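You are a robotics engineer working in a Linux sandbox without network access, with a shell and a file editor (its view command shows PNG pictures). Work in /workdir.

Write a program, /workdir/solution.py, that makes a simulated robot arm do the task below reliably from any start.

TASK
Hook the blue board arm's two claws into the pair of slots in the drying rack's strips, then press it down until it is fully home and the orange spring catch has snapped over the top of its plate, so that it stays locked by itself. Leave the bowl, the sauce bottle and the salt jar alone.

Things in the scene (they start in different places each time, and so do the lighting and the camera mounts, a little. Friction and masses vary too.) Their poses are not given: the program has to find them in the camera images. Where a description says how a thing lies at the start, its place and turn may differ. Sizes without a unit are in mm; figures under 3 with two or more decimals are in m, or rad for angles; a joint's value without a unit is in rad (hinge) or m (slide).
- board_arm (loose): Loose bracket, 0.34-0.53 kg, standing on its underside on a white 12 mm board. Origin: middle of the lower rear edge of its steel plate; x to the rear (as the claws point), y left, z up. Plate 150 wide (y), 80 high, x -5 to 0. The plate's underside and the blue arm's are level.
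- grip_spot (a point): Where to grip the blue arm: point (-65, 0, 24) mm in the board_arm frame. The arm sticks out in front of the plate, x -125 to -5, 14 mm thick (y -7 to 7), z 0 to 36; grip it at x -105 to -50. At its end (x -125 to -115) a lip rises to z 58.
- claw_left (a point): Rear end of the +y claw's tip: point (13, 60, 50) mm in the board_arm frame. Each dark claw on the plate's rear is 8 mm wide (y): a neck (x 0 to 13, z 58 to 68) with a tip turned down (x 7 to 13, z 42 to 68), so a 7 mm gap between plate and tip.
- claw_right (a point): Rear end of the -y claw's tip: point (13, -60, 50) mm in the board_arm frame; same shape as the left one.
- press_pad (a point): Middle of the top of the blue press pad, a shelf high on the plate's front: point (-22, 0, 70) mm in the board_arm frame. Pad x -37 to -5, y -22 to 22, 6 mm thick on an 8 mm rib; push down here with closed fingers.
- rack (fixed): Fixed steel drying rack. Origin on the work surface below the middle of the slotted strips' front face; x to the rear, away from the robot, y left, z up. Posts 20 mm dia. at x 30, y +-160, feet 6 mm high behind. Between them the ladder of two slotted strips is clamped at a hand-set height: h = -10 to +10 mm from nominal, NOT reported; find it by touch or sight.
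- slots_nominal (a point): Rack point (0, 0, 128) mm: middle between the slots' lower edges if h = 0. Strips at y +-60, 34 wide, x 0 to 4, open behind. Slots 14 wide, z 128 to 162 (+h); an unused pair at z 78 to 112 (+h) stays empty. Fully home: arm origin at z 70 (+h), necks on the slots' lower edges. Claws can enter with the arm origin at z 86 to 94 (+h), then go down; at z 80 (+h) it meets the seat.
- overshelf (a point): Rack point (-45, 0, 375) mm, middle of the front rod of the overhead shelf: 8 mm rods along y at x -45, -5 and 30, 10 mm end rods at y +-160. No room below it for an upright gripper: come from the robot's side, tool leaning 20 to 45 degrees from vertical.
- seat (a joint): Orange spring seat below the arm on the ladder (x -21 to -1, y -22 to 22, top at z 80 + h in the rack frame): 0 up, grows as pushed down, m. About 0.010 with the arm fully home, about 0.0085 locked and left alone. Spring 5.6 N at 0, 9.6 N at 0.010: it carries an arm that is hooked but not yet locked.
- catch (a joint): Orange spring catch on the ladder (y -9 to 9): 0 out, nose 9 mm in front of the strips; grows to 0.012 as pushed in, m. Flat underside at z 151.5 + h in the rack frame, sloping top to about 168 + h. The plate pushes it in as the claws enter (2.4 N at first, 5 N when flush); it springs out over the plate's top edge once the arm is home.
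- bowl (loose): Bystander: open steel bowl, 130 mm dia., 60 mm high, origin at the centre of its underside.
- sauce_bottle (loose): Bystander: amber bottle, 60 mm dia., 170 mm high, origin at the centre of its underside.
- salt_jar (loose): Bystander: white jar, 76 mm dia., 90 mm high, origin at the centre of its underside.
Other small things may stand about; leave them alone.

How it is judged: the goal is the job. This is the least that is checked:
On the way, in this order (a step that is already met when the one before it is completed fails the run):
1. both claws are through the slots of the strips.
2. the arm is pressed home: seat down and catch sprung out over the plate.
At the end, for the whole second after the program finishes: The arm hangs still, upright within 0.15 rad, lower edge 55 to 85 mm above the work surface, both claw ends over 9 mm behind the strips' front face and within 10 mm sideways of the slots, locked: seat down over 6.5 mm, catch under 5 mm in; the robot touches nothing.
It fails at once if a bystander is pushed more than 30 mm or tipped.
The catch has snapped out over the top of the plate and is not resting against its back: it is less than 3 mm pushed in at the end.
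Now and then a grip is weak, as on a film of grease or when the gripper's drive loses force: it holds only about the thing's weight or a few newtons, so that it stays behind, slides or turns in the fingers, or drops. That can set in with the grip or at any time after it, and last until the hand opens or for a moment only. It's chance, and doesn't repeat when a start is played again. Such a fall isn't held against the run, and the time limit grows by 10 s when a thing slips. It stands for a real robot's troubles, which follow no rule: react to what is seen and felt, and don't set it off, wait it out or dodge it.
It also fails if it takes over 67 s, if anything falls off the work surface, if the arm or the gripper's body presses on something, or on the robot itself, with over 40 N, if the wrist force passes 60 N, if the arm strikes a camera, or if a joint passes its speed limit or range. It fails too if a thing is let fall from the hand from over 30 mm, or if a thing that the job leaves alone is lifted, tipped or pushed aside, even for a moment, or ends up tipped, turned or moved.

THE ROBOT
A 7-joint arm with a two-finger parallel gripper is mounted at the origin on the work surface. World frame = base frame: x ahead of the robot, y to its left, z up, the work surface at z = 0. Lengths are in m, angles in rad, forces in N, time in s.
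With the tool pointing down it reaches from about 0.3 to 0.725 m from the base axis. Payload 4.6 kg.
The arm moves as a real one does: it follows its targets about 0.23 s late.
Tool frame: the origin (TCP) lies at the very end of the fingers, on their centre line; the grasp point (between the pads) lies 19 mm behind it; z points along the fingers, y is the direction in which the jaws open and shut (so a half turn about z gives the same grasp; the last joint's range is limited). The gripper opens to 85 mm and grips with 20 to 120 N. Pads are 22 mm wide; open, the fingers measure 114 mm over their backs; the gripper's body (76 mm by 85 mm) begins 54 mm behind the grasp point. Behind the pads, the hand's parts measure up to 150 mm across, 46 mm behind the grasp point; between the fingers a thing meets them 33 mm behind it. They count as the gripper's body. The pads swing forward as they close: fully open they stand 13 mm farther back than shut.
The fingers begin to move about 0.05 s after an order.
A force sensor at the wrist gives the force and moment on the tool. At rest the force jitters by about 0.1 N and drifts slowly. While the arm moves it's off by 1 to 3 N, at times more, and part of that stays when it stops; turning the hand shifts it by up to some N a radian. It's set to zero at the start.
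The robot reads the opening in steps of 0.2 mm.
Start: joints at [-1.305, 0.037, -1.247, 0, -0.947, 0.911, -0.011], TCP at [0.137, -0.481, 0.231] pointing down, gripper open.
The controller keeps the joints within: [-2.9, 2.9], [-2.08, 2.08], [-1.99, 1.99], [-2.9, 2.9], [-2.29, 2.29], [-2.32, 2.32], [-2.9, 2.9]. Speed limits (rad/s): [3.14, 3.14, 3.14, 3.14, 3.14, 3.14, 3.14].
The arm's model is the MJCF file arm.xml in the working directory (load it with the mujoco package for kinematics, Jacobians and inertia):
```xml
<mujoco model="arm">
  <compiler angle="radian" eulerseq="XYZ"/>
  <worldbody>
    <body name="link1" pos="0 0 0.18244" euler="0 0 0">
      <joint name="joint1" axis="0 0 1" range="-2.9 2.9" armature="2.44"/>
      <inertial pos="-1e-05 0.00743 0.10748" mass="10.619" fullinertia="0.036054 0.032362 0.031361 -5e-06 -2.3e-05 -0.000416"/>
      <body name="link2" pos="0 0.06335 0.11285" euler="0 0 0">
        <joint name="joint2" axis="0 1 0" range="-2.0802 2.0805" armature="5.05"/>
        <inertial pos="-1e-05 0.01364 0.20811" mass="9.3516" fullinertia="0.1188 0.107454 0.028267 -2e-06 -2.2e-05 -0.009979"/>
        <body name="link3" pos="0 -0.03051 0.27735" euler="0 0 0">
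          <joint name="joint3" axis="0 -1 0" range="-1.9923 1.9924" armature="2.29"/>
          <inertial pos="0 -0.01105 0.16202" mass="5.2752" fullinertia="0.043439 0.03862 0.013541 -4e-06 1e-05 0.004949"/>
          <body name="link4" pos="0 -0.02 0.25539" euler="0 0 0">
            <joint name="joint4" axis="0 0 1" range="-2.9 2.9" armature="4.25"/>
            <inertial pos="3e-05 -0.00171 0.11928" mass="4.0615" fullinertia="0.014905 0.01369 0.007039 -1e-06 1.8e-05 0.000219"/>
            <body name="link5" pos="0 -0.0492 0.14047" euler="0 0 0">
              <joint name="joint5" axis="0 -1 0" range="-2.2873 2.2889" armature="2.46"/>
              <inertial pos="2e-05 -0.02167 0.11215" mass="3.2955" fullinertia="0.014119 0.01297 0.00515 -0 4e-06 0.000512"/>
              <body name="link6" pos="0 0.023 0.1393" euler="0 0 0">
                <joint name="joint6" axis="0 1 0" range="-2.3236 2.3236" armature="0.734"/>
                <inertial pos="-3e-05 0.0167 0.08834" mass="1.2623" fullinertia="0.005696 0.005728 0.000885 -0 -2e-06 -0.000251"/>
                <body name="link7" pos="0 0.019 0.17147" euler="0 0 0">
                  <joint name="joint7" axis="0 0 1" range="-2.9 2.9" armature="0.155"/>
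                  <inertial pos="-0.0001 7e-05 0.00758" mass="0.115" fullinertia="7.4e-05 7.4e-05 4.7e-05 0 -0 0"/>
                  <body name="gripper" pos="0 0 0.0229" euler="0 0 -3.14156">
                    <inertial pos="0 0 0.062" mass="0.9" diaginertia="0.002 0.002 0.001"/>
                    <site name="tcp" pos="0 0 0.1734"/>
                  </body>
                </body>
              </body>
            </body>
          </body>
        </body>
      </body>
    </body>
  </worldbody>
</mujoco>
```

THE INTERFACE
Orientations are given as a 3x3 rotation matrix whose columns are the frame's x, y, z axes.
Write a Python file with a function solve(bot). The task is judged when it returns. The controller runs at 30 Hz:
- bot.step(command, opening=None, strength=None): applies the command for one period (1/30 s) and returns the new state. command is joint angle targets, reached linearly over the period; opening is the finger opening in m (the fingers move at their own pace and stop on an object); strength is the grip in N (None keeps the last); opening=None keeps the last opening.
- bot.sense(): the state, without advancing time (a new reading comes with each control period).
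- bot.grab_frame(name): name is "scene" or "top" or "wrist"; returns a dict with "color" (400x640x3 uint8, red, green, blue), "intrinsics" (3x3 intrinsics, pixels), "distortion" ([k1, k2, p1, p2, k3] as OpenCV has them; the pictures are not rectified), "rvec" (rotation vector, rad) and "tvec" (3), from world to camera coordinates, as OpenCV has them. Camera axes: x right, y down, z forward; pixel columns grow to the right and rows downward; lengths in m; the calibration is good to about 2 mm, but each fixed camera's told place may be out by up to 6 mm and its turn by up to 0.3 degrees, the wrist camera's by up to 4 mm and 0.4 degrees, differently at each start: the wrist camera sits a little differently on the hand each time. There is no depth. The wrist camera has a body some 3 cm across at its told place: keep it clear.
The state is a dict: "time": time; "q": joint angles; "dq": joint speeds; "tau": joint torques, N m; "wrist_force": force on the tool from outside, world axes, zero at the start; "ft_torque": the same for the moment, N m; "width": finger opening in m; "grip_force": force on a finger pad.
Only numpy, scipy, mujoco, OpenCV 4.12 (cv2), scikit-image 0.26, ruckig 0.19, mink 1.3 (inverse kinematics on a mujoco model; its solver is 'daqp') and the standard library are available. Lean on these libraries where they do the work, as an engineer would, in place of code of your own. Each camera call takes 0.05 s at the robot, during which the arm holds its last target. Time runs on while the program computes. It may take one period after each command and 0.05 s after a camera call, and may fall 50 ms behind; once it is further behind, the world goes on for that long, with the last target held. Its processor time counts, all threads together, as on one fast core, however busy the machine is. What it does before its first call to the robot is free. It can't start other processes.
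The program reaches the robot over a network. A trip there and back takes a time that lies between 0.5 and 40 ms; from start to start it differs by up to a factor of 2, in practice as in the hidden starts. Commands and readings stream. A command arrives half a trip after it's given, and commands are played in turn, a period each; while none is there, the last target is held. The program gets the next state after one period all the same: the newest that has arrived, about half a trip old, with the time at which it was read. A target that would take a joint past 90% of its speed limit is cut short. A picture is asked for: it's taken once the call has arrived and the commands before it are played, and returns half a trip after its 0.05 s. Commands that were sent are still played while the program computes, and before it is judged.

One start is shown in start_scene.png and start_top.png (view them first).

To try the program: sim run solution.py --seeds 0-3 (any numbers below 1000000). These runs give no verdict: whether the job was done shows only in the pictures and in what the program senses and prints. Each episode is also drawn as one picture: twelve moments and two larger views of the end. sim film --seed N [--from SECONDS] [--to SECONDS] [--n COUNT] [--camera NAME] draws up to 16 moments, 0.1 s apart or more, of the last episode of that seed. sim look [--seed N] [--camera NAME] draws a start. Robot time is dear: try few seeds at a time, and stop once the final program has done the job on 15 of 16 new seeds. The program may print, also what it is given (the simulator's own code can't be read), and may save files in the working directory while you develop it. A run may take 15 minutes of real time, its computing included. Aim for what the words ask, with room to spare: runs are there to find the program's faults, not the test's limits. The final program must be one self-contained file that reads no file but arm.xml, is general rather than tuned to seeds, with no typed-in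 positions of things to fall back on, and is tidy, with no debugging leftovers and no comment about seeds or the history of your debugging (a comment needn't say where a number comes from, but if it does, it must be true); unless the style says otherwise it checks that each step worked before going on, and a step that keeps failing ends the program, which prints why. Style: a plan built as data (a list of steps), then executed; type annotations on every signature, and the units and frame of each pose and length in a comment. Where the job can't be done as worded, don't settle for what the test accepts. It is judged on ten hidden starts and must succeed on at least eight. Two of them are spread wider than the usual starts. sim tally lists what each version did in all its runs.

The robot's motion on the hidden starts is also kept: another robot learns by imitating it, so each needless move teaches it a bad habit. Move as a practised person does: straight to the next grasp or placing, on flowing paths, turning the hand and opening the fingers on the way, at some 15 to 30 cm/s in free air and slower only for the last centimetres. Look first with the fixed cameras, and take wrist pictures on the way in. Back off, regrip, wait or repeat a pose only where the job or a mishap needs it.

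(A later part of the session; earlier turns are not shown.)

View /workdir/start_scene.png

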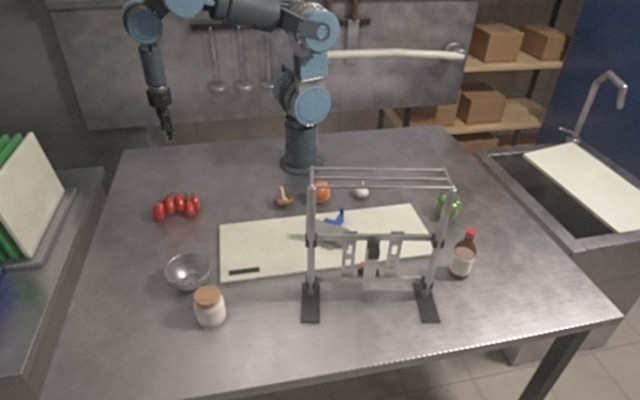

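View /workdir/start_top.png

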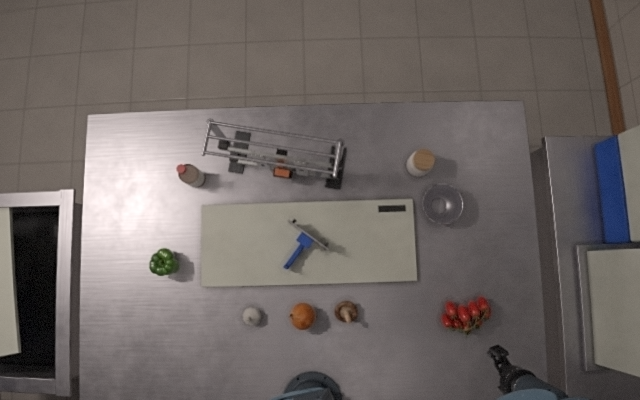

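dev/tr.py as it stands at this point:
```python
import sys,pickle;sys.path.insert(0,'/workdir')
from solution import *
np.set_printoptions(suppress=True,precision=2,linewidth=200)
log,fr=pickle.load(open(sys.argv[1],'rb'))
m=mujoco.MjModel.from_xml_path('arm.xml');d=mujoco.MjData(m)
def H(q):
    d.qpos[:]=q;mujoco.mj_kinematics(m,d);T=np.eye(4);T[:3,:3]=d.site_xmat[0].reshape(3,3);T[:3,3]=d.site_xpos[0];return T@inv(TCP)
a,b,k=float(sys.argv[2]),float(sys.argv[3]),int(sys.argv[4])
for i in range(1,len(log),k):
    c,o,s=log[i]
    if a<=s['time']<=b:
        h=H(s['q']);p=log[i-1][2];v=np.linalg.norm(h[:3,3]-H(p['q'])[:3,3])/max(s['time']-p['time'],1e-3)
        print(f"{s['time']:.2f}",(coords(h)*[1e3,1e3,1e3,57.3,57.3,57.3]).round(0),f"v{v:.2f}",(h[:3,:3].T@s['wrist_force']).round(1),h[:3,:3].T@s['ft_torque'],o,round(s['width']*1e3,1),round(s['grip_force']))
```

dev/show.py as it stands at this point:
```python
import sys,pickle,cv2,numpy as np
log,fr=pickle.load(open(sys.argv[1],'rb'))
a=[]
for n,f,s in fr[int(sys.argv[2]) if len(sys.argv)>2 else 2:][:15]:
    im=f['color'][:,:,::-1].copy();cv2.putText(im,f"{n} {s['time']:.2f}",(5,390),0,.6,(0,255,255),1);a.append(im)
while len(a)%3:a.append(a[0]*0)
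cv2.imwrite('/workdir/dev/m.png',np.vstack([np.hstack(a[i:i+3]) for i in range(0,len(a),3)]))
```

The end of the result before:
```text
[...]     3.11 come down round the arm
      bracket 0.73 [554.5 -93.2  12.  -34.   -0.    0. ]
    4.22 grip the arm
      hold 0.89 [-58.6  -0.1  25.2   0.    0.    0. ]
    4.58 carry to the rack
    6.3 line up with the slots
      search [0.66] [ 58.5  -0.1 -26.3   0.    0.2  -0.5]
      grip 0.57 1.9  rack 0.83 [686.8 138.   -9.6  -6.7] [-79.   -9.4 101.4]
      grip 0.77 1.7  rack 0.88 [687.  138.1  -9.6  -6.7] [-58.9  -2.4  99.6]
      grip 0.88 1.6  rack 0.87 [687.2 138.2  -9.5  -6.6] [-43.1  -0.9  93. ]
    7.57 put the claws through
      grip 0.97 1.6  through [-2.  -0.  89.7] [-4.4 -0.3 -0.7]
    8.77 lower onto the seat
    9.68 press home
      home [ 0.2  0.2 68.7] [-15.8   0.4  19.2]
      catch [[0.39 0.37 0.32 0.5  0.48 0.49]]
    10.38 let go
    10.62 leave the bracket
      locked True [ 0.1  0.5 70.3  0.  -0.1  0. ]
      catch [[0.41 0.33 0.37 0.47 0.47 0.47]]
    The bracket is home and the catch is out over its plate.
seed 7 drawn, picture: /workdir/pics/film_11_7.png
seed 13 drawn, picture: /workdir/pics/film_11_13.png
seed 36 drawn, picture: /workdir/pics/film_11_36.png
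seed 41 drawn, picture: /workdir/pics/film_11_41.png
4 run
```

```bash
cd /workdir; f=dev/logs/16279174968.pkl; python dev/tr.py $f 4.4 5.2 1;python dev/tr.py $f 8.2 10.2 1; python dev/show.py $f 2
```

View /workdir/dev/m.png

```text
4.42 [498.  -3.  39.  19.   0.   0.] v0.02 [ 0.4 -0.9 -0.2] [-0.03  0.28 -0.  ] 0.05 50.0 0
4.45 [498.  -3.  38.  19.   0.   0.] v0.02 [-0.3 -1.  -0.5] [-0.03  0.29 -0.01] 0.05 50.0 0
4.48 [498.  -3.  38.  19.   0.   0.] v0.01 [-0.2 -0.9  0. ] [-0.04  0.28 -0.01] 0.05 50.0 0
4.52 [499.  -3.  38.  19.   0.   0.] v0.01 [ 0.1 -0.7  0. ] [-0.03  0.28 -0.01] 0.0 50.0 0
4.55 [499.  -3.  38.  19.   0.   0.] v0.01 [ 0.1 -1.1 -0.2] [-0.04  0.27 -0.01] 0.0 50.0 0
4.58 [500.  -3.  38.  19.   0.   0.] v0.01 [ 0.3 -0.9 -0.5] [-0.04  0.28 -0.01] 0.0 47.5 0
4.62 [500.  -3.  38.  19.  -0.   0.] v0.00 [-0.1 -1.  -0.4] [-0.04  0.29 -0.02] 0.0 42.9 0
4.65 [500.  -3.  37.  19.   0.   0.] v0.00 [-0.1 -0.8 -0.6] [-0.04  0.29 -0.01] 0.0 37.9 0
4.68 [500.  -3.  37.  19.   0.   0.] v0.00 [ 0.  -1.  -0.5] [-0.04  0.27 -0.01] 0.0 33.0 0
4.72 [500.  -3.  37.  19.   0.   0.] v0.00 [-0.  -1.  -0.6] [-0.04  0.28 -0.01] 0.0 28.0 0
4.75 [500.  -3.  37.  19.   0.   0.] v0.00 [ 0.1 -1.  -0. ] [-0.03  0.28 -0.01] 0.0 22.9 0
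4.78 [500.  -3.  37.  19.   0.   0.] v0.00 [-0.2 -0.9 -0.4] [-0.03  0.28 -0.01] 0.0 18.0 0
4.82 [500.  -3.  37.  19.   0.   0.] v0.00 [-9.5  0.4 30.7] [ 0.34 -0.51 -0.01] 0.0 13.4 48
4.85 [500.  -3.  38.  19.  -0.   0.] v0.01 [ 0.3 -1.5 -2.5] [ 0.01  0.48 -0.07] 0.0 12.5 107
4.97 [500.  -3.  37.  19.  -0.   0.] v0.00 [-1.4 -1.2  5.9] [ 0.13  0.18 -0.02] 0.0 12.5 108
5.00 [500.  -3.  37.  19.  -0.   0.] v0.00 [-1.8 -1.7  6. ] [ 0.13  0.2  -0.02] 0.0 12.5 108
5.03 [500.  -3.  37.  19.  -0.   0.] v0.00 [-1.7 -1.7  6. ] [ 0.14  0.22 -0.02] 0.0 12.5 108
5.07 [500.  -3.  37.  19.  -0.   0.] v0.00 [-1.4 -1.8  4.7] [ 0.11  0.22 -0.03] 0.0 12.5 108
5.10 [500.  -3.  37.  19.  -0.   0.] v0.00 [ 0.2 -2.3  0.6] [ 0.04  0.23 -0.06] 0.0 12.5 108
5.13 [500.  -3.  38.  19.   0.   0.] v0.00 [ 0.4 -1.5 -2.8] [ 0.04  0.43 -0.08] 0.0 12.5 107
5.17 [499.  -3.  38.  19.   0.   0.] v0.01 [ 0.4 -1.4 -4. ] [ 0.    0.63 -0.05] 0.0 12.5 107
5.20 [499.  -3.  38.  19.   0.   0.] v0.01 [ 0.3 -0.6 -6. ] [-0.01  0.87  0.  ] 0.0 12.5 107
8.21 [638.  -3. 115.   7.  -0.   0.] v0.01 [-3.7 -0.6 -5.5] [-0.01  1.35  0.02] 0.0 12.5 107
8.24 [639.  -3. 115.   7.  -0.   0.] v0.01 [-4.  -1.2 -5.7] [-0.02  1.38  0.01] 0.0 12.5 107
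8.36 [639.  -3. 115.   7.  -0.   0.] v0.01 [-4.1 -1.1 -6.1] [-0.02  1.46  0.01] 0.0 12.5 107
8.39 [639.  -3. 115.   7.  -0.   0.] v0.00 [-4.5 -1.  -6.2] [-0.03  1.46  0.01] 0.0 12.5 107
8.43 [640.  -3. 115.   7.  -0.   0.] v0.00 [-4.7 -1.  -6. ] [-0.02  1.48  0.02] 0.0 12.5 107
8.46 [640.  -3. 115.   7.  -0.   0.] v0.00 [-4.7 -1.2 -6.2] [-0.02  1.47  0.03] 0.0 12.5 107
8.49 [640.  -3. 115.   7.  -0.   0.] v0.00 [-4.5 -0.7 -5.8] [0.01 1.44 0.05] 0.0 12.5 107
8.53 [640.  -3. 115.   7.  -0.   0.] v0.00 [-4.4 -0.5 -4.6] [0.01 1.27 0.06] 0.0 12.5 107
8.56 [640.  -3. 115.   7.  -0.   0.] v0.00 [-4.4 -1.3 -4.4] [-0.05  1.25 -0.02] 0.0 12.5 107
8.59 [640.  -3. 115.   7.  -0.   0.] v0.01 [-4.6 -0.9 -4.5] [-0.03  1.3  -0.01] 0.0 12.5 107
8.62 [640.  -3. 114.   7.  -0.   0.] v0.01 [-4.4 -0.4 -4.2] [-0.01  1.29  0.02] 0.0 12.5 107
8.66 [640.  -3. 114.   7.  -0.   0.] v0.01 [-4.2 -0.7 -4.5] [-0.    1.29  0.02] 0.0 12.5 107
8.69 [641.  -3. 114.   7.  -0.  -0.] v0.01 [-4.  -0.7 -4.1] [-0.01  1.27  0.03] 0.0 12.5 107
8.72 [641.  -3. 113.   7.  -0.  -0.] v0.01 [-4.3 -1.4 -4.1] [-0.05  1.27 -0.  ] 0.0 12.5 107
8.76 [641.  -3. 113.   7.  -0.  -0.] v0.02 [-4.5 -1.9 -3.8] [-0.06  1.3  -0.  ] 0.0 12.5 107
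8.79 [641.  -3. 112.   7.  -0.  -0.] v0.02 [-5.2 -1.5 -3.8] [-0.04  1.31  0.01] 0.0 12.5 107
8.82 [641.  -3. 111.   7.  -0.  -0.] v0.02 [-4.8 -1.5 -3.7] [-0.03  1.3  -0.01] 0.0 12.5 107
8.86 [641.  -3. 110.   7.  -0.  -0.] v0.02 [-5.5 -1.2 -3.8] [-0.04  1.36  0.03] 0.0 12.5 107
8.89 [641.  -3. 110.   7.  -0.  -0.] v0.02 [-5.3 -1.  -4. ] [-0.04  1.36  0.01] 0.0 12.5 107
8.93 [641.  -3. 109.   7.  -0.  -0.] v0.02 [-4.9 -1.  -3.9] [-0.04  1.33  0.02] 0.0 12.5 107
8.96 [641.  -3. 108.   7.  -0.  -0.] v0.02 [-4.9 -1.2 -3.6] [-0.05  1.33  0.  ] 0.0 12.5 107
8.99 [641.  -3. 107.   7.  -0.  -0.] v0.02 [-4.7 -0.8 -3.9] [-0.04  1.31  0.  ] 0.0 12.5 107
9.03 [641.  -3. 106.   7.  -0.  -0.] v0.02 [-4.8 -0.9 -3.9] [-0.04  1.32  0.01] 0.0 12.5 107
9.06 [641.  -3. 105.   7.  -0.  -0.] v0.02 [-5.1 -1.2 -3.9] [-0.03  1.31  0.01] 0.0 12.5 107
9.09 [641.  -3. 105.   7.  -0.  -0.] v0.02 [-9.4 -1.5  2.2] [-0.09  1.45 -0.02] 0.0 12.5 108
9.12 [641.  -3. 104.   7.  -0.  -0.] v0.02 [-9.7 -1.4  2.5] [-0.07  1.45 -0.03] 0.0 12.5 108
9.16 [641.  -3. 103.   7.  -0.  -0.] v0.02 [-10.   -1.3   3. ] [-0.06  1.46 -0.02] 0.0 12.5 108
9.19 [641.  -3. 103.   7.  -0.  -0.] v0.02 [-9.9 -1.3  3.2] [-0.09  1.49 -0.03] 0.0 12.5 108
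9.22 [641.  -3. 102.   7.  -0.  -0.] v0.02 [-10.6  -1.6   3.5] [-0.14  1.51 -0.06] 0.0 12.5 108
9.26 [641.  -3. 101.   7.  -0.  -0.] v0.02 [-10.8  -1.5   3.5] [-0.14  1.51 -0.06] 0.0 12.5 109
9.29 [641.  -3. 101.   7.  -0.  -0.] v0.02 [-11.3  -1.9   3.8] [-0.14  1.53 -0.06] 0.0 12.5 109
9.32 [641.  -3. 100.   7.  -0.  -0.] v0.02 [-11.6  -2.2   3.9] [-0.16  1.55 -0.07] 0.0 12.5 109
9.36 [641.  -3. 100.   7.  -0.  -0.] v0.01 [-12.   -2.2   4.3] [-0.19  1.55 -0.08] 0.0 12.5 109
9.39 [641.  -3.  99.   7.  -0.  -0.] v0.01 [-11.8  -2.3   4.4] [-0.18  1.56 -0.09] 0.0 12.5 109
9.43 [641.  -3.  99.   7.  -0.  -0.] v0.01 [-12.4  -1.9   4.4] [-0.14  1.57 -0.06] 0.0 12.5 109
9.46 [641.  -3.  98.   7.  -0.  -0.] v0.01 [-12.4  -1.9   4.7] [-0.15  1.57 -0.06] 0.0 12.5 109
9.49 [641.  -3.  98.   7.  -0.  -0.] v0.01 [-12.4  -2.2   5.2] [-0.16  1.57 -0.07] 0.0 12.5 109
9.53 [641.  -3.  98.   7.  -0.  -0.] v0.01 [-12.5  -2.    4.9] [-0.14  1.57 -0.07] 0.0 12.5 109
9.56 [641.  -3.  97.   7.  -0.  -0.] v0.01 [-12.5  -1.8   5.2] [-0.14  1.57 -0.07] 0.0 12.5 109
9.59 [641.  -3.  97.   7.  -0.  -0.] v0.01 [-12.4  -1.8   5.3] [-0.15  1.58 -0.06] 0.0 12.5 109
9.62 [641.  -3.  97.   7.  -0.  -0.] v0.01 [-12.4  -1.9   5.4] [-0.14  1.58 -0.07] 0.0 12.5 109
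9.66 [641.  -3.  96.   7.  -0.  -0.] v0.01 [-13.5  -1.4   6.3] [-0.04  1.96 -0.02] 0.0 12.5 109
9.69 [641.  -3.  96.   7.  -0.  -0.] v0.01 [-10.5  -2.2   5.3] [-0.17  1.62 -0.08] 0.0 12.5 109
9.72 [641.  -3.  96.   7.  -0.  -0.] v0.01 [-11.5  -1.5   5.9] [-0.11  1.72 -0.04] 0.0 12.5 109
9.76 [641.  -3.  95.   7.  -0.  -0.] v0.01 [-11.7  -2.    6.1] [-0.11  1.72 -0.05] 0.0 12.5 109
9.79 [641.  -3.  95.   7.  -0.  -0.] v0.01 [-15.   -2.3  10.8] [-0.03  1.78 -0.05] 0.0 12.5 110
9.90 [641.  -3.  95.   7.  -0.  -0.] v0.00 [-25.2  -1.3  23.9] [0.25 2.   0.03] 0.05 12.5 112
9.93 [641.  -3.  94.   7.  -0.  -0.] v0.00 [-27.1  -1.2  26.3] [0.28 2.06 0.03] 0.05 12.5 113
9.97 [641.  -3.  94.   7.  -0.  -0.] v0.01 [ 1.1 -1.1  0.6] [-0.05  0.21 -0.02] 0.05 14.8 0
10.00 [642.  -3.  95.   7.  -0.  -0.] v0.02 [ 0.6 -1.4  0.3] [-0.05  0.25 -0.02] 0.05 19.6 0
10.03 [642.  -3.  95.   7.  -0.  -0.] v0.01 [ 0.2 -1.6 -0.2] [-0.05  0.28 -0.02] 0.05 24.6 0
10.07 [642.  -3.  95.   7.  -0.  -0.] v0.00 [ 0.3 -1.7 -0.1] [-0.06  0.27 -0.02] 0.05 29.5 0
10.10 [642.  -3.  95.   7.  -0.  -0.] v0.00 [ 0.5 -1.6 -0.1] [-0.06  0.27 -0.02] 0.05 34.5 0
10.13 [642.  -3.  95.   7.  -0.  -0.] v0.01 [ 0.2 -1.5 -0.2] [-0.05  0.27 -0.01] 0.05 39.4 0
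10.17 [642.  -3.  95.   7.  -0.  -0.] v0.01 [ 0.3 -1.8 -0.1] [-0.05  0.27 -0.02] 0.05 44.4 0
10.20 [642.  -3.  94.   7.  -0.  -0.] v0.01 [ 0.3 -1.4 -0.2] [-0.04  0.28 -0.01] 0.05 49.0 0
```

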